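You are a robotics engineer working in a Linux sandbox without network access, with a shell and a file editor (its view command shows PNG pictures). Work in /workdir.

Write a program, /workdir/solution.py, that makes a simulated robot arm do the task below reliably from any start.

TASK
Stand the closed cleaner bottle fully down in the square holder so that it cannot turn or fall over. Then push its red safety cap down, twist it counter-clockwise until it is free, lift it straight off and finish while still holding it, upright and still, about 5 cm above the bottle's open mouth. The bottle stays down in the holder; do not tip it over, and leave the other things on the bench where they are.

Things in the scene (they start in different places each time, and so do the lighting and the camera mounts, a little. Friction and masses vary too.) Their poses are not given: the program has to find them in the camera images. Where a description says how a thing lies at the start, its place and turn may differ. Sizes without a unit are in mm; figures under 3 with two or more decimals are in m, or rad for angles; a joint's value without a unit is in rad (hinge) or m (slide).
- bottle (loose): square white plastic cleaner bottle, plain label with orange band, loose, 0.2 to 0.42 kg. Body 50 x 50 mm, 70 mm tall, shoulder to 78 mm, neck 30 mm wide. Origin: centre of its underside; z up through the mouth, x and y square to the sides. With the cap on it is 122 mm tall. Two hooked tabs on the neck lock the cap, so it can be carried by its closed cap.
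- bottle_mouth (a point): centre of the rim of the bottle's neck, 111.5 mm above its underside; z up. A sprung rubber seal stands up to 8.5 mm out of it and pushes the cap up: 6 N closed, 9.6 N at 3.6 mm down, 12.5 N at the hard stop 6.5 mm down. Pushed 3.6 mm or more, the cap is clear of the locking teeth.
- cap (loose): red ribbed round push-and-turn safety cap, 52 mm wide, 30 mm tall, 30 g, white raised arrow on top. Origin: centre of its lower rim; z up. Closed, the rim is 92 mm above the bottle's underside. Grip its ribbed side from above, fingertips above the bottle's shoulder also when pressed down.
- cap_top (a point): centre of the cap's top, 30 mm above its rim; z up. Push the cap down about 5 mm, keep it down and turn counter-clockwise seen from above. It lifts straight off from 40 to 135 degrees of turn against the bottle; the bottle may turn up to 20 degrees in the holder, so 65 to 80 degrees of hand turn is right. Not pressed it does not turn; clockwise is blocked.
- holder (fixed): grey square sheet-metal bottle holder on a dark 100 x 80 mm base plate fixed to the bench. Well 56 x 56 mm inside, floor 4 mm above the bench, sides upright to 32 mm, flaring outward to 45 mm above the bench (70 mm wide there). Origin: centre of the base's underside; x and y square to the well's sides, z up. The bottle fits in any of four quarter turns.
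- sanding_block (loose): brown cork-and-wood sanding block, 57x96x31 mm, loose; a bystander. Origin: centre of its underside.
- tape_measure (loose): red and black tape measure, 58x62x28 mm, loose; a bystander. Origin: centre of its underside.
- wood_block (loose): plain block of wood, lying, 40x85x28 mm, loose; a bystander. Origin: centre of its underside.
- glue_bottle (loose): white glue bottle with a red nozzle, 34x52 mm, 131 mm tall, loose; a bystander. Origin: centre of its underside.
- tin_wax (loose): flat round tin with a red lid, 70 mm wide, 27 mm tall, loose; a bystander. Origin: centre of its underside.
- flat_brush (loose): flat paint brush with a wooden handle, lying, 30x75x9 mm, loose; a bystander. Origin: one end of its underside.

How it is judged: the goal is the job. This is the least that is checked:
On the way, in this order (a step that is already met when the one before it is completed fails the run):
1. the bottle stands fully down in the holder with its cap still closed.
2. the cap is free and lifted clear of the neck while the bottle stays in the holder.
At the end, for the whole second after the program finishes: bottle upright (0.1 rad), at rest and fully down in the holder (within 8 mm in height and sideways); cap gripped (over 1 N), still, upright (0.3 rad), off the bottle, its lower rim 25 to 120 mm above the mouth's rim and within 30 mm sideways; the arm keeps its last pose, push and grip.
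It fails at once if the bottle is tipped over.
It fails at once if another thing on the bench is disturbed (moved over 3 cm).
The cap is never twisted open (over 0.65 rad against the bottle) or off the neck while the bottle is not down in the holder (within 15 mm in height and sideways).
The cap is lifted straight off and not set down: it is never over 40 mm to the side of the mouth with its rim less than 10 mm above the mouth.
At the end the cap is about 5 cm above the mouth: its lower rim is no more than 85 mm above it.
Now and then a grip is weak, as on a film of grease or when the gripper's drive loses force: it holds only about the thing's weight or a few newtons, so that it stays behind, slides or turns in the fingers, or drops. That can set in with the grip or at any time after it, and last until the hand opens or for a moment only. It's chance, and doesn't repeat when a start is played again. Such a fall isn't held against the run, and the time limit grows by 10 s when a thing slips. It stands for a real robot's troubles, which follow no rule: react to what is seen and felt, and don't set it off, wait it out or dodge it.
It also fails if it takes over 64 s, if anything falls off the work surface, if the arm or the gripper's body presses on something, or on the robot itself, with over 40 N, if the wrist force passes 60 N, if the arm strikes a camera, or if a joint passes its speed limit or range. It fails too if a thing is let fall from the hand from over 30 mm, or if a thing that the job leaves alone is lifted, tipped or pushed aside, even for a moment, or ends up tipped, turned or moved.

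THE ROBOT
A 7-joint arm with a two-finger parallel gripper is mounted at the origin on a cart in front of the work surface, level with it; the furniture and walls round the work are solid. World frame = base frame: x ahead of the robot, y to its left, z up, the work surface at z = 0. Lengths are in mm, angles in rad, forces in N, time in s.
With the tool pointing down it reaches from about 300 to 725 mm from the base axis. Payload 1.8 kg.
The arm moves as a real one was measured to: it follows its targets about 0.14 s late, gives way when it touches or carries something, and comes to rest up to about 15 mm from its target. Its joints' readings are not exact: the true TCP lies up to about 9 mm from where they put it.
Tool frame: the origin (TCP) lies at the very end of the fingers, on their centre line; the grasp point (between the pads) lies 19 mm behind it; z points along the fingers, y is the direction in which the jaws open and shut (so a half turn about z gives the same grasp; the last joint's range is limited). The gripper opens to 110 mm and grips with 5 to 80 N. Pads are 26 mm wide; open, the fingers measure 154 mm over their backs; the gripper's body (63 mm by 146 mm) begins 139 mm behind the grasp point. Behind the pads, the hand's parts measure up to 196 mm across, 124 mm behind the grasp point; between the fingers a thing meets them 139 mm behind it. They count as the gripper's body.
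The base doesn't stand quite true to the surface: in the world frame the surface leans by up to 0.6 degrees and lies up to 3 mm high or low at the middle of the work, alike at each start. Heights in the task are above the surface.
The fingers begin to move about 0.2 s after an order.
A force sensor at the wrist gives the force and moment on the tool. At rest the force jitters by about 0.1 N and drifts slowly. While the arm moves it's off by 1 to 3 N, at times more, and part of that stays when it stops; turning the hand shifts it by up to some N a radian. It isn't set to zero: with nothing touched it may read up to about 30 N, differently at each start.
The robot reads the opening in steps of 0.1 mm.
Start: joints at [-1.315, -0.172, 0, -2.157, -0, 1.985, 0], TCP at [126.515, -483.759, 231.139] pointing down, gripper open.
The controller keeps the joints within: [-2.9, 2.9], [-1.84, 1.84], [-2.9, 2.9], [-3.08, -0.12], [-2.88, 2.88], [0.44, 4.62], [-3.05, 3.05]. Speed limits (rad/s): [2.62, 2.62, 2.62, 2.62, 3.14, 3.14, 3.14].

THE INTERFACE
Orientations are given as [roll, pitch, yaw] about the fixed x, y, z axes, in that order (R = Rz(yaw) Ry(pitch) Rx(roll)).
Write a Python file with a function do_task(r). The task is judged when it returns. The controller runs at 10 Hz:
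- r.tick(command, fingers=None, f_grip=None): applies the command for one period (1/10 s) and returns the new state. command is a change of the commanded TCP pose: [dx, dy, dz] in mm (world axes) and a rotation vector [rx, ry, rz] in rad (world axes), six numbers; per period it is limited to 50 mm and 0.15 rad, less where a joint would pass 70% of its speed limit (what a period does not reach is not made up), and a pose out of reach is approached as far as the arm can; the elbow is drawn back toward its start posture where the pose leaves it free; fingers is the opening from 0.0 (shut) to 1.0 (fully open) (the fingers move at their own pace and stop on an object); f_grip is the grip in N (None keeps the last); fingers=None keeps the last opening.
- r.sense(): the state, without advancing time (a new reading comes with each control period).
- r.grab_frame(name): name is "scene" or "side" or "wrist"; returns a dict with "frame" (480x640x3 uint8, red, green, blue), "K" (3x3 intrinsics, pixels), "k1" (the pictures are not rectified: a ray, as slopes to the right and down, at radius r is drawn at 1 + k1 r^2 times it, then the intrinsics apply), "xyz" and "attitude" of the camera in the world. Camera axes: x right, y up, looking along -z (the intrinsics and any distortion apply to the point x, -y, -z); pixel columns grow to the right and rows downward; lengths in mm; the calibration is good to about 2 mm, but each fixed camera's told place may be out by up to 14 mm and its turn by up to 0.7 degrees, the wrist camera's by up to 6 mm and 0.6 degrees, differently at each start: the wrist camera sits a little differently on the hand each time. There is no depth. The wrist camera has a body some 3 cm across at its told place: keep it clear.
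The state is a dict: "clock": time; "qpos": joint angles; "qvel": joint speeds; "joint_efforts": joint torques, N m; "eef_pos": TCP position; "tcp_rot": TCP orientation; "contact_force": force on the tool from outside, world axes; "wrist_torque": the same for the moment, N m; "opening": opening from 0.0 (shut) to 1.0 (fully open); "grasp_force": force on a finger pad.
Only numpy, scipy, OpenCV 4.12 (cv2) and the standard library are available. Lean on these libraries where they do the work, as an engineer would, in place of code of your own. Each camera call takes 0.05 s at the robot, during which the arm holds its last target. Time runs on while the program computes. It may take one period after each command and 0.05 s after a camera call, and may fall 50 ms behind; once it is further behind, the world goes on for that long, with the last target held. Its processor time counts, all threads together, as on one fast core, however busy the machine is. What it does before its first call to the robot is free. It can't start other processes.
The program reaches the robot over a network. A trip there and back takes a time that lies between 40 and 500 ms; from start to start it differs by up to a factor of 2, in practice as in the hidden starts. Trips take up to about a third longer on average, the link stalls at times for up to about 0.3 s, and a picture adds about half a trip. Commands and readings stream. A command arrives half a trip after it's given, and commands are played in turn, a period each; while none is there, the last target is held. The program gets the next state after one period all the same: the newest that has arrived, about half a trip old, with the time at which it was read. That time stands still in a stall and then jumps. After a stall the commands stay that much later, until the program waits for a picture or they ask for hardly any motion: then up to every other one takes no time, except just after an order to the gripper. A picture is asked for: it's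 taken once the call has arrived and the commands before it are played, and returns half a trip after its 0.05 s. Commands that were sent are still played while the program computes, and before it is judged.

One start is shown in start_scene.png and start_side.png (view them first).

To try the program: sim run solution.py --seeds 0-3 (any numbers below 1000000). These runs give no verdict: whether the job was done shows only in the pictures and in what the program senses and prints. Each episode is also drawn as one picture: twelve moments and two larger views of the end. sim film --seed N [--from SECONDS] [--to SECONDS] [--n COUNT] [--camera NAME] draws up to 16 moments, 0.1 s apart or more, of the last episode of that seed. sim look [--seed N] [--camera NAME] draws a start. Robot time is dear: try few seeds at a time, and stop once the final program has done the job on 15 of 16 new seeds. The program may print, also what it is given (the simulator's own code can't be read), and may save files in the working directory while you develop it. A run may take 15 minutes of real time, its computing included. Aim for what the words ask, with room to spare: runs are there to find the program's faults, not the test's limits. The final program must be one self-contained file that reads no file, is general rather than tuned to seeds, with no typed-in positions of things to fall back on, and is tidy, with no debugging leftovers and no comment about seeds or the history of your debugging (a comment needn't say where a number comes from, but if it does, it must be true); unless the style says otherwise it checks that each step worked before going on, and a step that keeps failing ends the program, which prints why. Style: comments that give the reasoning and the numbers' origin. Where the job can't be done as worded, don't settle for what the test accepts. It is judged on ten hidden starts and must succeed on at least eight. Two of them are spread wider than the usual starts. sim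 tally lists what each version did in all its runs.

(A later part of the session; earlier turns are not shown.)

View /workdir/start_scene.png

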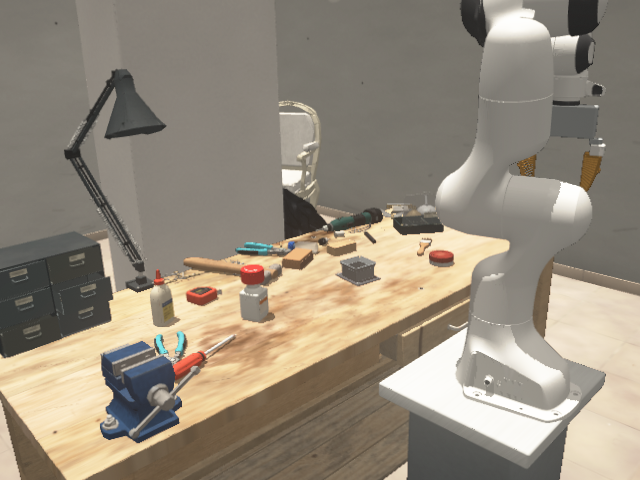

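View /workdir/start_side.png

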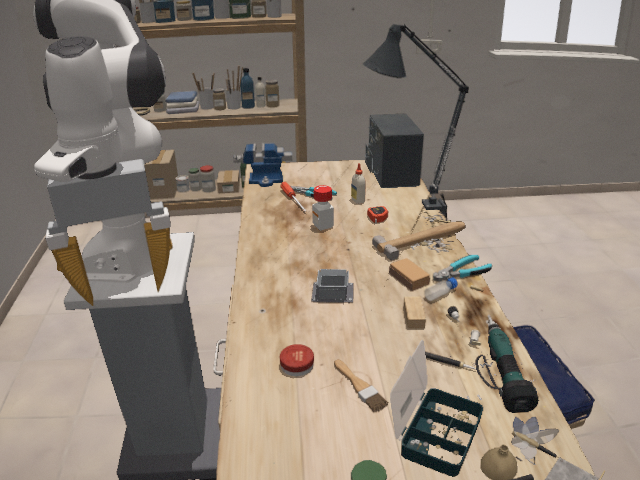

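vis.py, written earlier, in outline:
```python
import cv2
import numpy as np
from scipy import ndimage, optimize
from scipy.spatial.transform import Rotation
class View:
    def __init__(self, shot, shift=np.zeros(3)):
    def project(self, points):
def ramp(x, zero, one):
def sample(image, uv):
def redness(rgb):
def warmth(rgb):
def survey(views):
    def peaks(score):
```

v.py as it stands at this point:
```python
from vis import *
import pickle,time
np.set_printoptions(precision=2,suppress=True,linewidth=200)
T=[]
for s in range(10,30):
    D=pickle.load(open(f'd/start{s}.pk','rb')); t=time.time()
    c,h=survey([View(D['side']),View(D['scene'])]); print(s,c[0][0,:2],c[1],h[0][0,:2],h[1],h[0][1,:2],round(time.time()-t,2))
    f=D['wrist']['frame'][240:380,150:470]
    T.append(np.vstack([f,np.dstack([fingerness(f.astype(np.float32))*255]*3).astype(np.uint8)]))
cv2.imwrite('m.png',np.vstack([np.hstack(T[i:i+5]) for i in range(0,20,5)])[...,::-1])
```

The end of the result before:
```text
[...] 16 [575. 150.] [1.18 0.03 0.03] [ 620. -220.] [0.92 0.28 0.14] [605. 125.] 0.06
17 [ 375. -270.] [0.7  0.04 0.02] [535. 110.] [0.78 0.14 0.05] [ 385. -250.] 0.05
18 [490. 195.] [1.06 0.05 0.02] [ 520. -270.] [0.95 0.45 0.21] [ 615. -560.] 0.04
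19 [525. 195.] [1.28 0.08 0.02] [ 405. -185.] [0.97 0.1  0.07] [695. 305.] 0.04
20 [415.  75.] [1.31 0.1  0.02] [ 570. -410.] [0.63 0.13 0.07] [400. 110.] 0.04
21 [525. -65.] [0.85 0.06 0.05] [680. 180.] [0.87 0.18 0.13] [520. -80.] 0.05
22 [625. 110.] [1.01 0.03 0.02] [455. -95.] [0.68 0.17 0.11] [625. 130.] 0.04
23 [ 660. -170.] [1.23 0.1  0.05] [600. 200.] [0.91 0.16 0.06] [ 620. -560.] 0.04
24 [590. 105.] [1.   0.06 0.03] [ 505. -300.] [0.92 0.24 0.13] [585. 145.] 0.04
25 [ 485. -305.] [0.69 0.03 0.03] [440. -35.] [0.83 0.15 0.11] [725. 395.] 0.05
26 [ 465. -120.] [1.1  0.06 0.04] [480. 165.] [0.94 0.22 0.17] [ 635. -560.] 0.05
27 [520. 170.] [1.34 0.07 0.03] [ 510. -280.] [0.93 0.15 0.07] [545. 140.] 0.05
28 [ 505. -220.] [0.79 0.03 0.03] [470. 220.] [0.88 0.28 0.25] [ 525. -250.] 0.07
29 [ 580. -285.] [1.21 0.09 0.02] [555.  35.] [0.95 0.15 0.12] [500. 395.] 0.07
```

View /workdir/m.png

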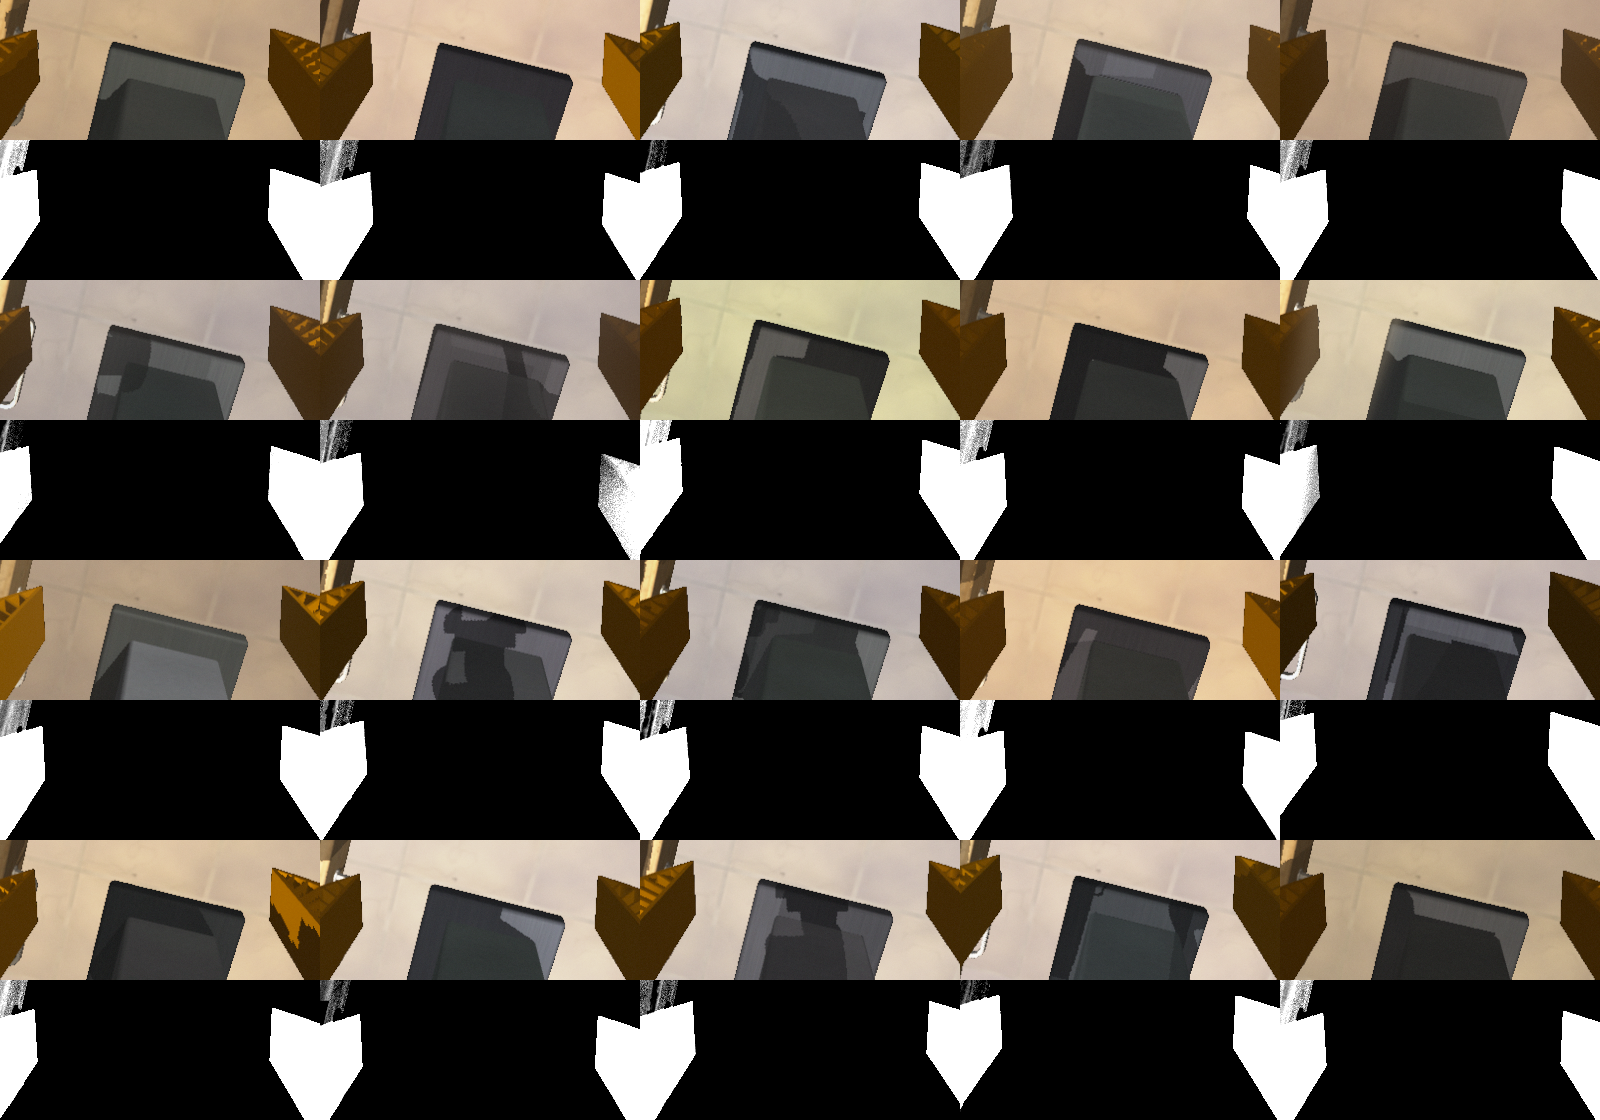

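```bash
cd /workdir; cat >> vis.py <<'E'

class Edges:
    def __init__(self, feature, blur):
        smooth = cv2.GaussianBlur(feature.astype(np.float32), (0, 0), blur)
        scale = blur * np.sqrt(2 * np.pi) / 8
        self.dx, self.dy = (cv2.Sobel(smooth, -1, *d, scale=scale) for d in ((1, 0), (0, 1)))

    def steps(self, uv, per_side):
        hull = uv[cv2.convexHull(uv.astype(np.float32), returnPoints=False)[:, 0]]
        side = np.roll(hull, -1, 0) - hull
        at = hull[:, None] + side[:, None] * ((np.arange(per_side) + 0.5) / per_side)[:, None]
        inward = sample(self.dy, at) * side[:, :1] - sample(self.dx, at) * side[:, 1:]
        return inward.mean(1).sum() / np.linalg.norm(side, axis=1).sum()

def climb(score, x0, step):
    x0 = np.asarray(x0, float)
    simplex = np.vstack([x0, x0 + np.diag(step)])
    res = optimize.minimize(lambda x: -score(x), x0, method="Nelder-Mead",
                            options=dict(initial_simplex=simplex, xatol=0.05, fatol=1e-3, maxfev=300))
    return res.x, -res.fun
E
cat > v.py <<'E'
from vis import *
import pickle,time
np.set_printoptions(precision=2,suppress=True,linewidth=200)
T=[];A=[]
for s in range(10,30):
    D=pickle.load(open(f'd/start{s}.pk','rb')); t=time.time()
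    v=View(D['wrist']); st=D['s0']; R=Rotation.from_euler('xyz',st['tcp_rot']).as_matrix()
    def parts(x,w=13,sl=0.22,b=0.7):
        return [v.project((np.array([[a*w,g*y,z] for a in (-1,1) for y,z in ((55,0),(55+b,0),(55,-30),(55+b+30*sl,-30))])+x[:3])@R.T+st['eef_pos']) for g in (-1,1)]
    f=-np.log(v.rgb[...,2]+30); x=np.zeros(3)
    for blur in (10,4,1.2):
        E=Edges(f,blur); x,sc=climb(lambda x:sum(E.steps(p,16) for p in parts(x)),x,[blur/2]*3)
    t=time.time()-t
    y,sc2=climb(lambda y:sum(E.steps(p,16) for p in parts(y,y[3],y[4]/100,y[5])),[*x,13,22,.7],[.5,.5,.5,.5,3,.5])
    print(s,x,round(sc,2),y,round(sc2,2),round(t,2)); A.append(y)
    im=cv2.resize(D['wrist']['frame'],None,fx=2,fy=2)
    for p in parts(x): cv2.polylines(im,[cv2.convexHull(np.int32((p*2+.5)*16))],True,(0,255,0),1,cv2.LINE_AA,4)
    T.append(im[480:760,280:960])
print(np.mean(A,0),np.std(A,0))
cv2.imwrite('m.png',np.vstack([np.hstack(T[i:i+2]) for i in range(0,10,2)])[...,::-1])
E
python3 v.py
```

View /workdir/m.png

```text
10 [-2.02 -5.56  1.07] 1.23 [ -2.84  -5.53   0.86  12.47 -16.22   5.92] 1.4 0.07
11 [-3.45  0.95 -0.31] 1.4 [-3.79  0.94 -0.39 12.78 13.48  3.4 ] 1.46 0.05
12 [ 2.84 -2.37 -6.05] 1.47 [ 3.24 -2.34 -6.5  13.6  29.46 -0.08] 1.53 0.04
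13 [ 1.37  1.98 -4.7 ] 1.0 [ 1.81  1.97 -4.93 13.86 23.84  0.  ] 1.05 0.05
14 [-1.33 -0.42 -3.07] 0.91 [-1.14 -0.43 -3.14 13.43 19.32  1.01] 0.94 0.04
15 [ 1.1  -7.26 -5.99] 0.9 [  0.68  -7.26  -6.11  12.68 -12.95   4.9 ] 1.02 0.04
16 [-2.27 -2.21 -5.14] 0.91 [-1.86 -2.21 -5.3  13.66 24.85 -0.04] 0.95 0.05
17 [ 4.58 -2.16 -5.94] 1.35 [ 4.01 -2.23 -5.99 12.88 -5.43  3.13] 1.48 0.05
18 [-2.39 -0.66 -6.08] 1.27 [-2.3  -0.66 -6.26 13.34 22.29  1.19] 1.31 0.04
19 [  6.85  -9.21 -21.54] 0.78 [  5.89  -9.26 -21.73  11.87  51.28   1.14] 0.93 0.06
20 [ 0.89 -1.42 -4.52] 1.01 [ 0.86 -1.36 -5.93 13.1  59.47 -0.3 ] 1.25 0.05
21 [ 3.12 -0.73 -3.8 ] 1.43 [ 3.53 -0.73 -3.75 13.62 25.49  0.  ] 1.48 0.05
22 [-0.31 -0.46  0.09] 1.37 [-0.43 -0.3  -0.71 13.3  51.16 -0.06] 1.58 0.05
23 [-0.81 -0.63 -7.07] 1.33 [-0.32 -0.62 -7.16 13.71 26.39  0.  ] 1.38 0.05
24 [ 6.02 -6.26 -0.33] 1.34 [ 5.75 -6.27 -0.27 12.84 -6.44  3.  ] 1.51 0.05
25 [-1.03 -5.64 -2.21] 1.31 [ -1.66  -5.63  -2.4   12.66 -11.81   4.77] 1.47 0.06
26 [-3.64 -3.2  -3.46] 1.46 [ -4.39  -3.19  -3.49  12.46 -14.16   5.46] 1.64 0.05
27 [ 2.09  2.65 -0.34] 1.43 [ 1.93  2.69 -0.96 13.21 52.23 -0.09] 1.7 0.05
28 [ 4.57 -3.82  0.28] 1.43 [  4.19  -3.86   0.2   12.86 -11.48   4.47] 1.62 0.06
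29 [-1.89 -0.94 -4.74] 1.19 [-1.44 -0.92 -4.93 13.77 21.41 -0.01] 1.24 0.06
[ 0.59 -2.36 -4.44 13.11 17.11  1.89] [ 3.02  3.04  4.69  0.52 24.02  2.17]
```

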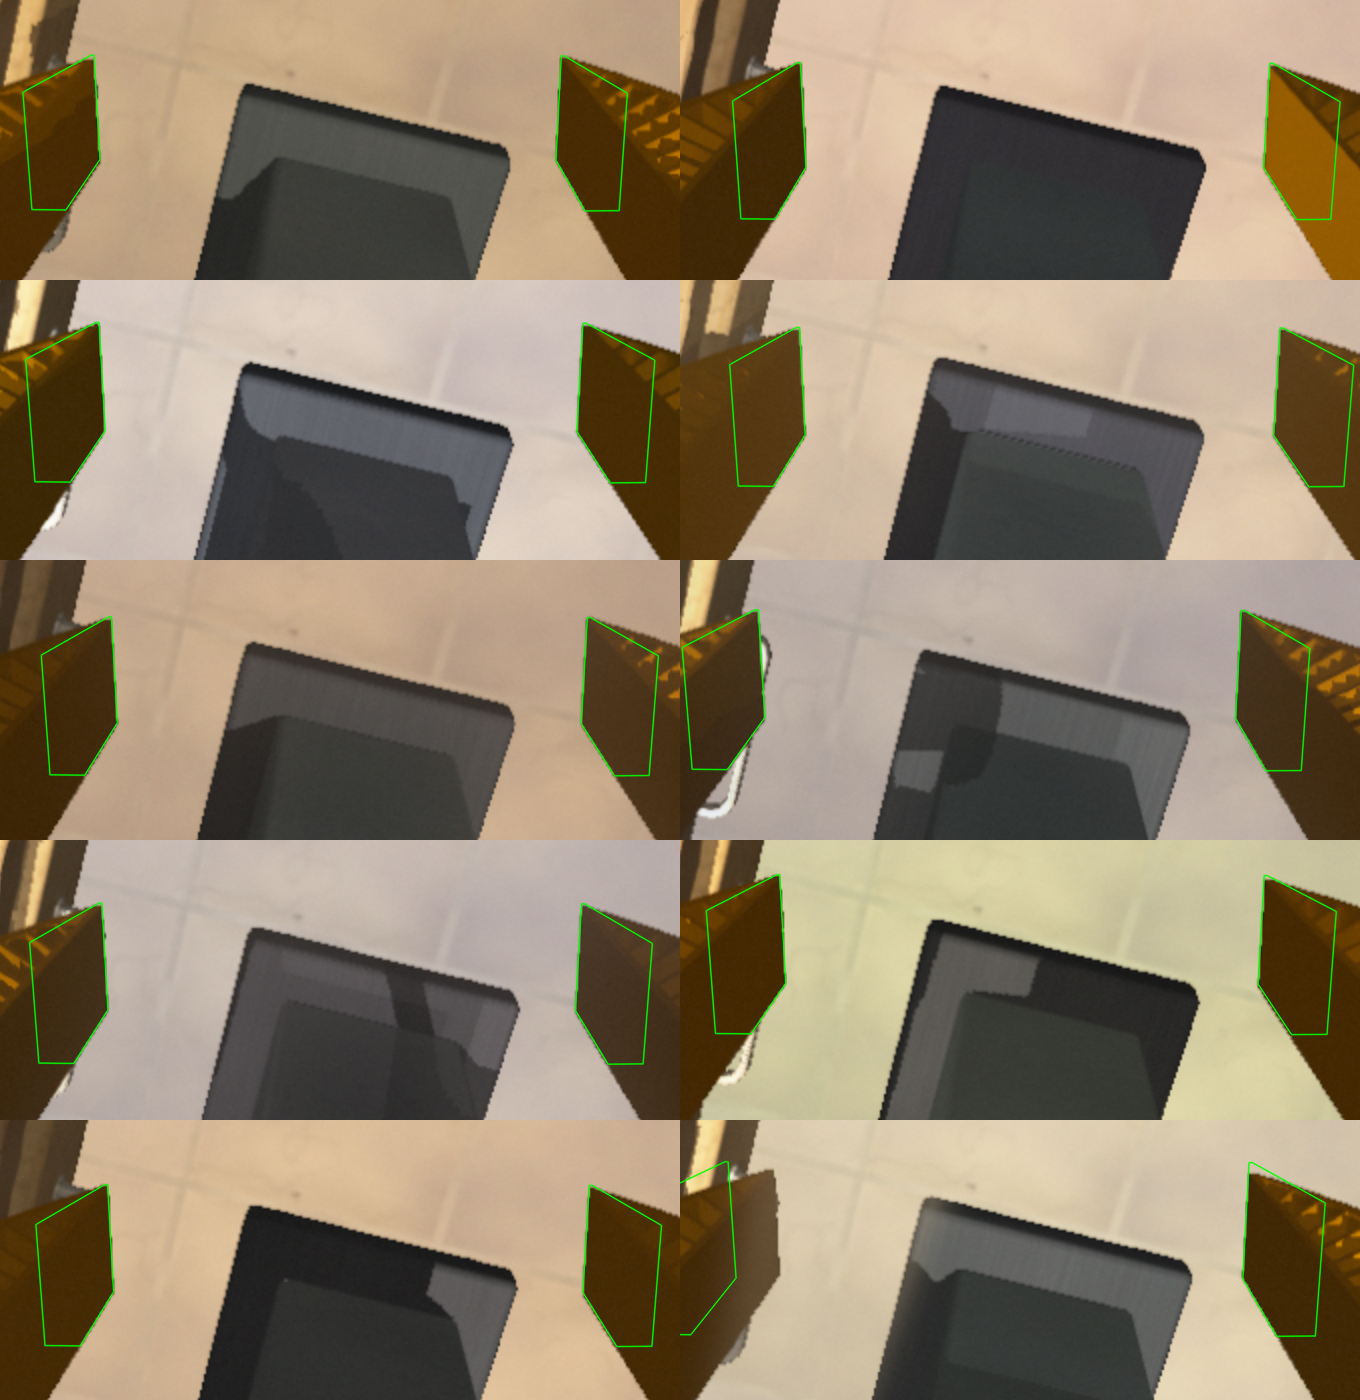

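```bash
cd /workdir; cat > arm.py <<'E'
def down(yaw):
    return Rotation.from_euler("xyz", [np.pi, 0, yaw])

class Arm:
    def __init__(self, r):
        self.r = r
        self.state = r.sense()
        self.ref = np.append(self.pos, self.state["tcp_rot"][2])
        self.trim = np.zeros(6)
        self.sent = (self.pos, self.rot)
        self.lag = 4
        self.trims = [self.trim.copy()] * 20
        self.refs = [self.ref.copy()] * 20

    pos = property(lambda self: np.array(self.state["eef_pos"], float))
    rot = property(lambda self: Rotation.from_euler("xyz", self.state["tcp_rot"]))

    def step(self, ref=None, servo=(1,1,1,1,1,1), **hand):
        if ref is not None: self.ref = np.array(ref, float)
        p, R = self.ref[:3] + self.trim[:3], Rotation.from_rotvec(self.trim[3:]) * down(self.ref[3])
        self.state = self.r.tick([*(p - self.sent[0]), *(R * self.sent[1].inv()).as_rotvec()], **hand)
        self.sent = p, R
        self.refs.append(self.ref.copy()); self.trims.append(self.trim.copy())
        span = np.ptp(self.refs[-self.lag - 1:], axis=0)
        quiet = np.array([*(span[:3] < 4), True, True, span[3] < 0.02]) * servo * (span[:3].max() < 40)
        self.trim += 0.35 * quiet * (self.error() + self.trims[-self.lag] - self.trim)

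    def error(self):
        return np.append(self.ref[:3] - self.pos, (down(self.ref[3]) * self.rot.inv()).as_rotvec())

    def move(self, goal, speed=300, **kw):
        start, d = self.ref, np.array(goal) - self.ref
        dist=np.linalg.norm(d[:3])
        T = max(dist / speed, abs(d[3]) / 0.8, np.sqrt(6*dist/1200))
        u = np.linspace(0, 1, int(np.ceil(T * 10)) + 2)[1:]
        for k in u * u * (3 - 2 * u): self.step(start + k * d, **kw)
    def hold(self,n,**kw):
        for _ in range(n): self.step(**kw)
E
cat > rec.py <<'E'

import pickle as _pk, uuid as _uu, traceback as _tb
class _Rec:
    def __init__(s,r): s.r=r; s.log=[]; s.pics=[]
    def sense(s): return s.r.sense()
    def tick(s,c,fingers=None,f_grip=None):
        st=s.r.tick(c,fingers=fingers,f_grip=f_grip); s.log.append((list(c),fingers,f_grip,st)); return st
    def grab_frame(s,n):
        f=s.r.grab_frame(n); s.pics.append((n,f,s.r.sense())); return f
_do=do_task
def do_task(r):
    R=_Rec(r)
    try: _do(R)
    except Exception: _tb.print_exc(); print(_tb.format_exc())
    n='d/r_%s.pk'%_uu.uuid4().hex[:8]; _pk.dump((R.log,R.pics),open(n,'wb')); print('FILE',n)
E
cat > go.sh <<'E'
#!/bin/bash
# go.sh tag seeds files...
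tag=$1; seeds=$2; shift 2; cat "$@" rec.py > dev.py; sim run dev.py --seeds $seeds > log_$tag.txt 2>&1; cat log_$tag.txt
python3 - <<P
import re,os
t=open('log_$tag.txt').read()
for b in re.split(r'(?m)^(?=seed \d+: )',t):
    m=re.match(r'seed (\d+): .*?FILE (\S+)',b,re.S)
    if m: os.rename(m[2],'d/$tag'+'_'+m[1]+'.pk')
P
E
chmod +x go.sh; cat > p3.py <<'E'
def do_task(r):
    a=Arm(r); V=[View(r.grab_frame(n)) for n in ('side','scene','wrist')]
    c,h=survey(V[:2]); c=c[0][0]; h=h[0][0]; yaw=-0.7
    ex=np.array([np.cos(yaw),np.sin(yaw),0]); ey=np.array([-ex[1],ex[0],0])
    a.move([*(h-20*ex)[:2],170,yaw],speed=330); a.hold(5); r.grab_frame('wrist')
    a.move([*(c-40*ex-90*ey)[:2],170,yaw]); a.hold(4); r.grab_frame('wrist')
    a.move([*c[:2],165,yaw]); a.hold(12); r.grab_frame('wrist')
    a.hold(8,fingers=0.5); r.grab_frame('wrist')
E
./go.sh p3 10,20,23 vis.py arm.py p3.py
cat > show.py <<'E'
import pickle,sys,cv2,numpy as np
rows=[]
for f in sys.argv[1:]:
    L,P=pickle.load(open(f'd/{f}.pk','rb')); rows+=[p[1]['frame'] for p in P[3:]]
while len(rows)%4: rows.append(rows[0]*0)
cv2.imwrite('m.png',cv2.resize(np.vstack([np.hstack(rows[i:i+4]) for i in range(0,len(rows),4)])[...,::-1],None,fx=.75,fy=.75,interpolation=cv2.INTER_AREA))
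E
python3 show.py p3_10 p3_20 p3_23
```

View /workdir/m.png

```text
seed 10: ran (11.11 s, 0.05 s of it while the program computed)
  peaks (forces smoothed over 0.04 s; joint_speed as a share of its limit): {'wrist_N': 1.67, 'joint_speed': 0.26}
  printed:
    FILE d/r_793f4035.pk
seed 20: ran (10.13 s)
  peaks (forces smoothed over 0.04 s; joint_speed as a share of its limit): {'wrist_N': 1.69, 'joint_speed': 0.43}
  printed:
    FILE d/r_7032d41b.pk
seed 23: ran (11.41 s, 0.06 s of it while the program computed)
  peaks (forces smoothed over 0.04 s; joint_speed as a share of its limit): {'wrist_N': 1.56, 'joint_speed': 0.38}
  printed:
    FILE d/r_d0f385cb.pk
seed 10 drawn, picture: /workdir/pics/film_24_10.png
seed 20 drawn, picture: /workdir/pics/film_24_20.png
seed 23 drawn, picture: /workdir/pics/film_24_23.png
3 run
```

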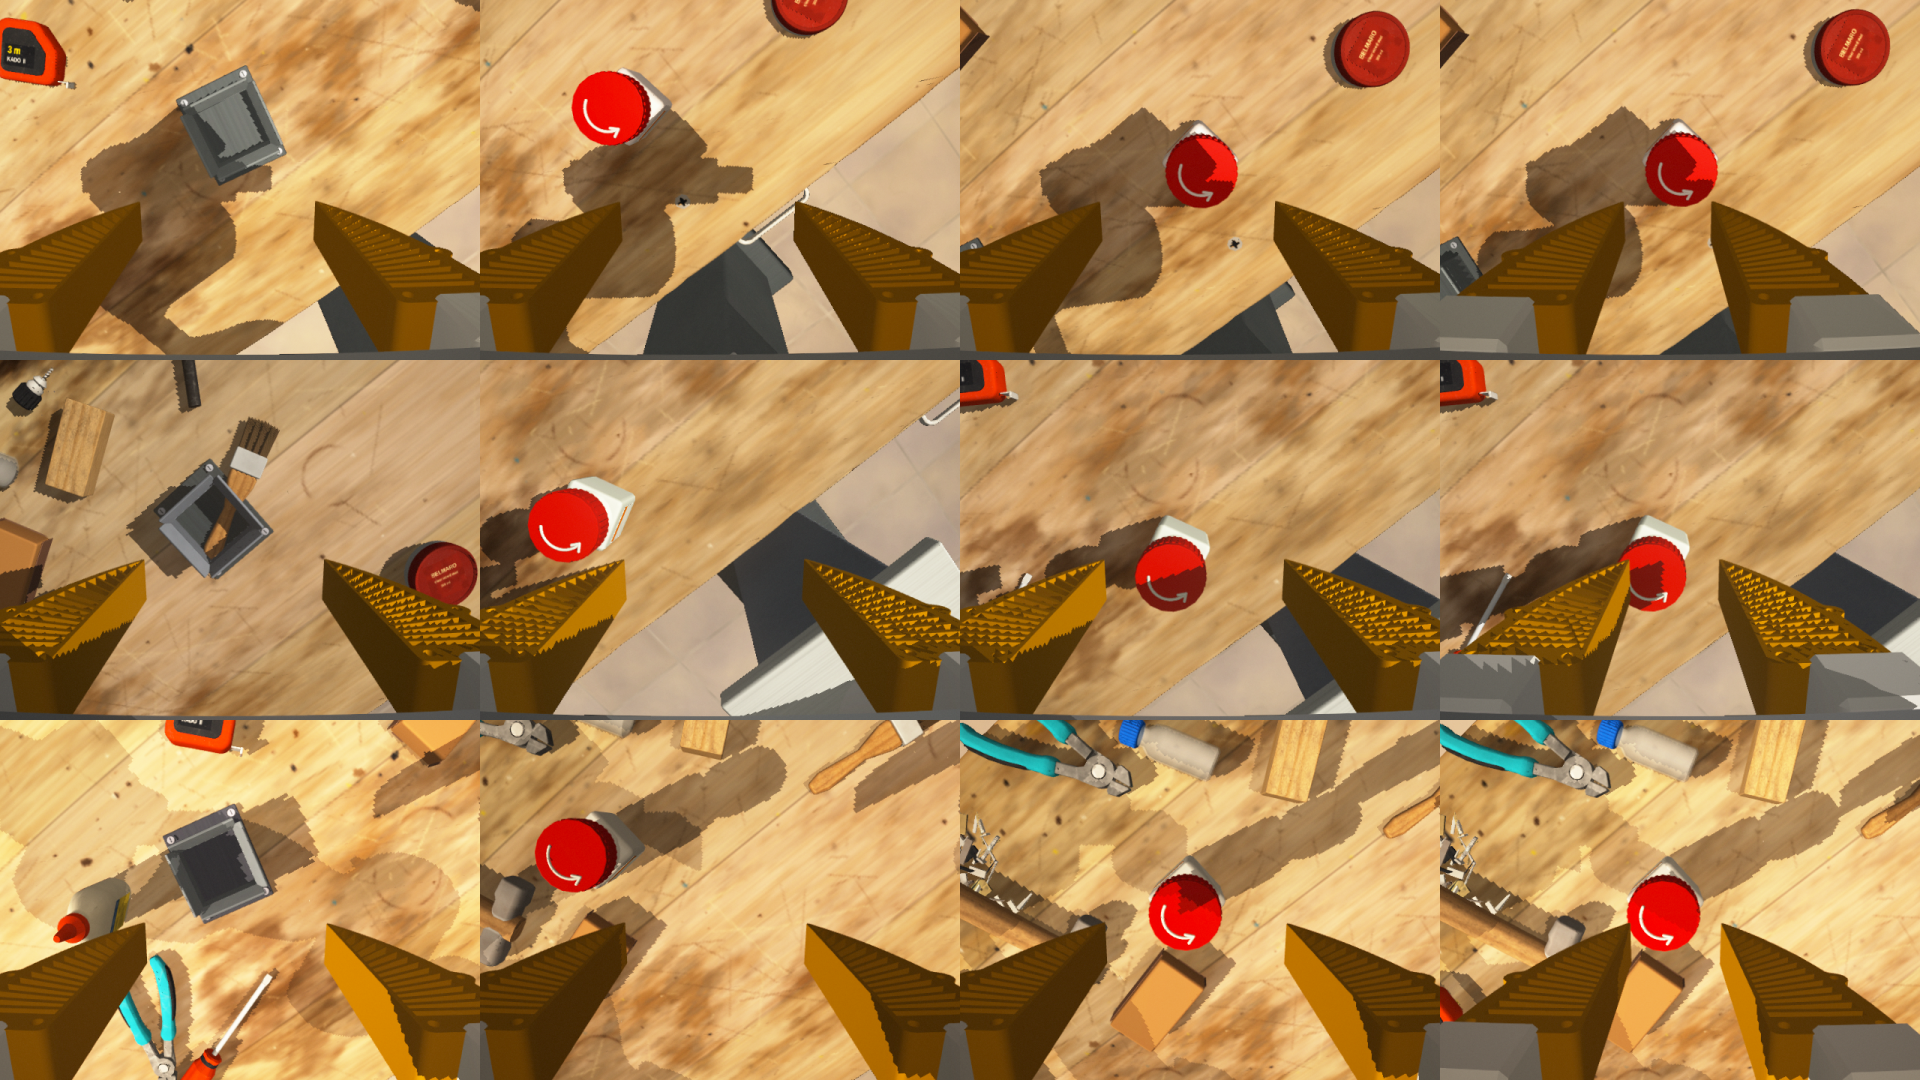

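```bash
cd /workdir; cat > fit.py <<'E'
def prism(outline, z0, z1):
    return np.array([[x, y, z] for z in (z0, z1) for x, y in outline], float)
def rect(a, b): return [(a, b), (-a, b), (-a, -b), (a, -b)]
def ring(radius, n=24): return radius * np.column_stack([f(np.arange(n) * 2 * np.pi / n) for f in (np.cos, np.sin)])
def placed(points, pose):
    c, s = np.cos(pose[3]), np.sin(pose[3])
    return points @ [[c, s, 0], [-s, c, 0], [0, 0, 1]] + pose[:3]

FINGERS=lambda gap:[np.array([[x, s*(gap/2+y), z] for x in (-13,13) for y,z in ((0,0),(0,-30),(14,-30))]) for s in (-1,1)]
def finger_fit(v,pos,rot,gap=110,x0=None):
    f=-np.log(v.rgb[...,2]+30); F=FINGERS(gap); R=rot.as_matrix()
    sc=lambda x:sum(E.steps(v.project((p+x)@R.T+pos),12) for p in F)/2
    E=Edges(f,4)
    x=max(([a,b,c] for a in range(-9,10,3) for b in range(-9,10,3) for c in (-4,2)),key=sc) if x0 is None else x0
    for blur in (3,1.2):
        E=Edges(f,blur); x,s=climb(sc,x,[blur/2]*3)
    return x,s

HOLDER=[prism(rect(50,40),0,3), prism(rect(36.5,36.5),43,45)]
CAP=prism(ring(26,32),-30,0)
E
cat > v.py <<'E'
exec(open('vis.py').read());exec(open('fit.py').read())
import pickle,time
np.set_printoptions(precision=2,suppress=True,linewidth=200)
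def draw(im,uv,c=(0,255,0)): cv2.polylines(im,[cv2.convexHull(np.int32((uv*3+1)*16))],True,c,1,cv2.LINE_AA,4)
def crop(im,uv):
    u,v=np.int32(uv*3); return cv2.getRectSubPix(im,(600,600),(float(u),float(v)))
def pose(st): return np.array(st['eef_pos']),Rotation.from_euler('xyz',st['tcp_rot'])
T=[]
for s in (10,20,23):
    L,P=pickle.load(open(f'd/p3_{s}.pk','rb'))
    c,h=survey([View(P[0][1]),View(P[1][1])]); c=c[0][0]; h=h[0][0]
    v=View(P[2][1]); x,sc=finger_fit(v,*pose(P[2][2])); shift=-v.R.T@pose(P[2][2])[1].apply(x)
    print(s,'fing',x,sc)
    for i in (5,6): print('  ',P[i][2]['opening'],finger_fit(View(P[i][1]),*pose(P[i][2]),gap=110*P[i][2]['opening'],x0=x))
    v=View(P[3][1],shift); w=warmth(v.rgb); g=ramp(w/np.median(w),0.85,0.35)
    t=time.time()
    E=Edges(g,6); scf=lambda p:sum(E.steps(v.project(placed(q,[*p[:3],p[3]/50])),12) for q in HOLDER)/2
    best=[]
    for yaw in np.arange(0,np.pi,np.pi/6):
        best.append(climb(lambda p:scf([p[0],p[1],0,p[2]]),[*h[:2],yaw*50],[8,8,8]))
    p=max(best,key=lambda b:b[1])[0]; p=[p[0],p[1],0,p[2]]
    for b in (3,1.2):
        E=Edges(g,b); p,q=climb(scf,p,[b,b,2*b,b])
    print('holder',h,p,q,time.time()-t)
    im=cv2.resize(P[3][1]['frame'],None,fx=3,fy=3)
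    for q in HOLDER: draw(im,v.project(placed(q,[*p[:3],p[3]/50])))
    T.append(crop(im,v.project(p[:3])))
    for i in (4,5):
        v=View(P[i][1],shift); g=redness(v.rgb); p=c+[0,0,122]
        for b in (12,4,1.2):
            E=Edges(g,b); p,q=climb(lambda p:E.steps(v.project(CAP+p),3),p,[b,b,b])
        print('cap',c,p,q)
        im=cv2.resize(P[i][1]['frame'],None,fx=3,fy=3); draw(im,v.project(CAP+p)); T.append(crop(im,v.project(p-[0,0,40])))
cv2.imwrite('m.png',np.vstack([np.hstack(T[i:i+3]) for i in range(0,9,3)])[...,::-1])
L,P=pickle.load(open(f'd/p3_23.pk','rb'))
for l in L[-45:]: print(round(l[3]['clock'],2),np.array(l[0])*[1,1,1,1e3,1e3,1e3],l[3]['eef_pos'],l[3]['tcp_rot']*1000,round(l[3]['opening'],3))
E
python3 v.py
```

View /workdir/m.png

```text
10 fing [-1.86 -5.55  1.16] 0.6743677721374316
   1.0004343891402716 (array([-1.76, -5.49,  1.36]), np.float64(0.49681062661110204))
   0.4996923076923077 (array([-1.43, -5.56,  1.25]), np.float64(0.46285902346858976))
holder [490.  35.   0.] [508.11  16.04   5.93 145.11] 0.4232123912121194 0.13778233528137207
cap [ 445. -265.    0.] [ 457.37 -289.33  126.99] 0.7808004666803765
cap [ 445. -265.    0.] [ 458.65 -289.02  127.85] 0.79980643400795
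20 fing [ 1.16 -1.39 -4.49] 0.5757070624102754
   1.0004343891402716 (array([ 1.13, -1.25, -4.4 ]), np.float64(0.42446217529448615))
   0.4996923076923077 (array([ 1.49, -1.42, -4.54]), np.float64(0.3095311825791529))
holder [ 570. -410.    0.] [ 576.37 -385.31    6.81    0.86] 0.3535131695752342 0.12661361694335938
cap [415.  75.   0.] [416.57  97.02 125.29] 0.7449625580478171
cap [415.  75.   0.] [416.61  97.15 123.77] 0.7594860047400271
23 fing [-0.62 -0.61 -7.03] 0.7323829928875489
   1.0004343891402716 (array([-0.69, -1.02, -7.02]), np.float64(0.6162632417456239))
   0.4996923076923077 (array([-0.21, -0.81, -7.32]), np.float64(0.6016098013377003))
holder [600. 200.   0.] [617.27 204.06  17.42 -13.61] 0.38832298591561465 0.16909170150756836
cap [ 660. -170.    0.] [ 673.4  -168.6   125.66] 0.777066386547248
cap [ 660. -170.    0.] [ 673.16 -167.93  126.39] 0.7884162550055362
4.72 [ -1.   -32.24   0.     0.     0.     0.  ] [591.77 192.81 165.29] [3134.32   -0.77 -709.54] 1.0
4.82 [ -1.12 -35.98   0.     0.     0.     0.  ] [593.12 172.52 165.21] [3131.47    4.09 -710.58] 1.0
4.92 [ -1.2  -38.48   0.     0.     0.     0.  ] [592.9  143.96 165.88] [3126.31    6.89 -710.52] 1.0
5.02 [ -1.24 -39.72   0.     0.     0.     0.  ] [592.08 108.76 167.16] [3122.49    7.51 -711.01] 1.0
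5.12 [ -1.24 -39.72   0.     0.     0.     0.  ] [590.84  69.09 168.41] [3120.54    6.46 -712.12] 1.0
5.22 [ -1.2  -38.48   0.     0.     0.     0.  ] [588.73  27.14 169.25] [3119.01    5.19 -713.5 ] 1.0
5.32 [ -1.12 -35.98   0.     0.     0.     0.  ] [585.86 -15.03 169.65] [3117.65    4.33 -714.83] 1.0
5.42 [ -1.   -32.24   0.     0.     0.     0.  ] [582.61 -55.93 169.75] [3116.5     3.99 -715.94] 1.0
5.52 [ -0.85 -27.25   0.     0.     0.     0.  ] [578.45 -94.46 169.49] [3116.06    2.92 -716.93] 1.0
5.62 [ -0.65 -21.01   0.     0.     0.     0.  ] [ 572.55 -129.36  169.46] [3115.45    1.64 -717.88] 1.0
5.72 [ -0.42 -13.52   0.     0.     0.     0.  ] [ 566.55 -159.38  170.5 ] [3115.26   -0.17 -718.67] 1.0
5.82 [-0.15 -4.78  0.    0.    0.    0.  ] [ 563.25 -183.91  172.31] [3116.73   -4.21 -719.17] 1.0
5.92 [0. 0. 0. 0. 0. 0.] [ 562.44 -202.1   173.39] [3118.46   -8.11 -719.46] 1.0
6.02 [ 3.14  0.   -1.19  8.   -3.15  6.83] [ 563.11 -212.89  173.23] [3119.54  -10.11 -719.67] 1.0
6.12 [ 1.81  0.   -0.71  5.37 -1.27  4.52] [ 564.51 -216.29  172.23] [3120.09  -10.02 -719.12] 1.0
6.22 [ 0.69  0.   -0.12  3.32 -0.72  2.74] [ 566.49 -215.4   171.18] [3124.48   -7.75 -715.69] 1.0
6.58 [ 2.79  2.29  0.12  0.48 -0.06  0.57] [ 572.33 -213.7   169.31] [3136.29   -3.71 -704.01] 1.0
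6.67 [ 8.1   4.41 -0.09 -0.95  0.51 -1.34] [ 572.57 -213.72  169.3 ] [3136.5    -3.5  -703.68] 1.0
6.78 [11.79  5.73 -0.83  1.16 -0.12  0.6 ] [ 573.11 -213.62  169.64] [3137.13   -3.27 -703.87] 1.0
6.88 [13.97  6.79 -1.29  1.69 -0.25  1.41] [ 575.82 -212.48  170.38] [3138.05   -3.29 -700.99] 1.0
6.97 [14.7   7.15 -1.59  1.02  0.04  0.11] [ 582.57 -208.78  171.17] [3140.24   -3.48 -692.69] 1.0
7.06 [13.97  6.79 -0.79  0.    0.    0.  ] [ 591.   -203.9   171.32] [-3140.66    -3.45  -684.67] 1.0
7.06 [11.79  5.73 -0.67  0.    0.    0.  ] [ 591.   -203.9   171.32] [-3140.66    -3.45  -684.67] 1.0
7.06 [ 8.14  3.96 -0.46  0.    0.    0.  ] [ 591.   -203.9   171.32] [-3140.66    -3.45  -684.67] 1.0
7.38 [ 3.04  1.48 -0.17  0.    0.    0.  ] [ 632.18 -180.3   166.15] [-3132.74     0.17  -675.74] 1.0
7.47 [ 0.    0.   -0.4  -2.44  1.99 -8.47] [ 638.64 -177.69  163.79] [-3132.35     2.54  -675.57] 1.0
7.58 [ 0.    0.    0.57 -2.22  0.74 -5.57] [ 644.9  -175.68  163.33] [-3131.96     4.42  -676.9 ] 1.0
7.67 [ 0.    0.    0.53 -1.97  0.06 -3.15] [ 652.01 -172.84  163.79] [-3130.8      4.5   -677.37] 1.0
7.78 [ 2.8   0.99  0.18 -1.61  0.28 -1.88] [ 657.6  -170.07  163.77] [-3129.87     4.46  -679.09] 1.0
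7.88 [-0.14 -0.33 -0.02 -2.14  1.09 -3.59] [ 660.5  -168.26  163.23] [-3129.72     5.37  -683.91] 1.0
7.97 [-1.11 -0.84  0.38 -2.4   0.76 -2.59] [ 661.58 -167.54  162.99] [-3129.89     6.24  -688.71] 1.0
8.07 [-1.1  -0.8   0.51 -2.39  0.25 -1.1 ] [ 662.   -167.31  163.48] [-3130.11     6.55  -692.56] 1.0
8.18 [ 0.12 -0.25  0.23 -2.13  0.13 -0.03] [ 662.82 -167.01  164.42] [-3130.56     6.25  -695.9 ] 1.0
8.28 [-0.26 -0.38 -0.19 -1.94  0.45 -0.11] [ 663.49 -166.76  164.99] [-3131.4      5.61  -699.04] 1.0
8.38 [-0.79 -0.63 -0.19 -1.73  0.54  0.12] [ 663.52 -166.94  165.12] [-3132.59     5.06  -701.47] 1.0
8.47 [-0.91 -0.63  0.01 -1.51  0.32  0.54] [ 663.35 -167.51  165.07] [-3133.79     4.62  -703.04] 1.0
8.57 [-0.49 -0.3   0.1  -1.31  0.1   0.89] [ 663.21 -168.05  165.04] [-3134.82     4.16  -703.96] 1.0
9.08 [-0.36 -0.14  0.01 -1.15  0.11  0.86] [ 662.76 -169.67  164.92] [-3138.44     2.58  -705.61] 1.0
9.18 [-0.35  0.26 -0.02 -0.03 -0.14  1.17] [ 662.77 -169.66  164.93] [-3138.51     2.54  -705.58] 1.0
9.28 [-0.55 -0.05 -0.01 -0.52  0.01  0.94] [ 662.75 -169.69  164.91] [-3138.75     2.45  -705.57] 1.0
9.38 [-0.52 -0.13  0.03 -0.71  0.01  0.92] [ 662.75 -169.71  164.91] [-3139.14     2.25  -705.47] 0.895
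9.48 [-0.47 -0.13  0.03 -0.72  0.01  0.86] [ 662.75 -169.69  164.9 ] [-3139.6      2.06  -705.35] 0.588
9.58 [-0.42  0.    0.02 -0.31 -0.1   0.93] [ 662.73 -169.75  164.88] [-3140.09     1.84  -705.3 ] 0.511
9.68 [-0.46  0.    0.01 -0.2  -0.11  0.91] [ 662.7  -169.88  164.88] [-3140.6      1.61  -705.36] 0.502
9.78 [-0.47  0.    0.02 -0.19 -0.12  0.94] [ 662.65 -170.03  164.85] [-3141.09     1.41  -705.46] 0.5
```

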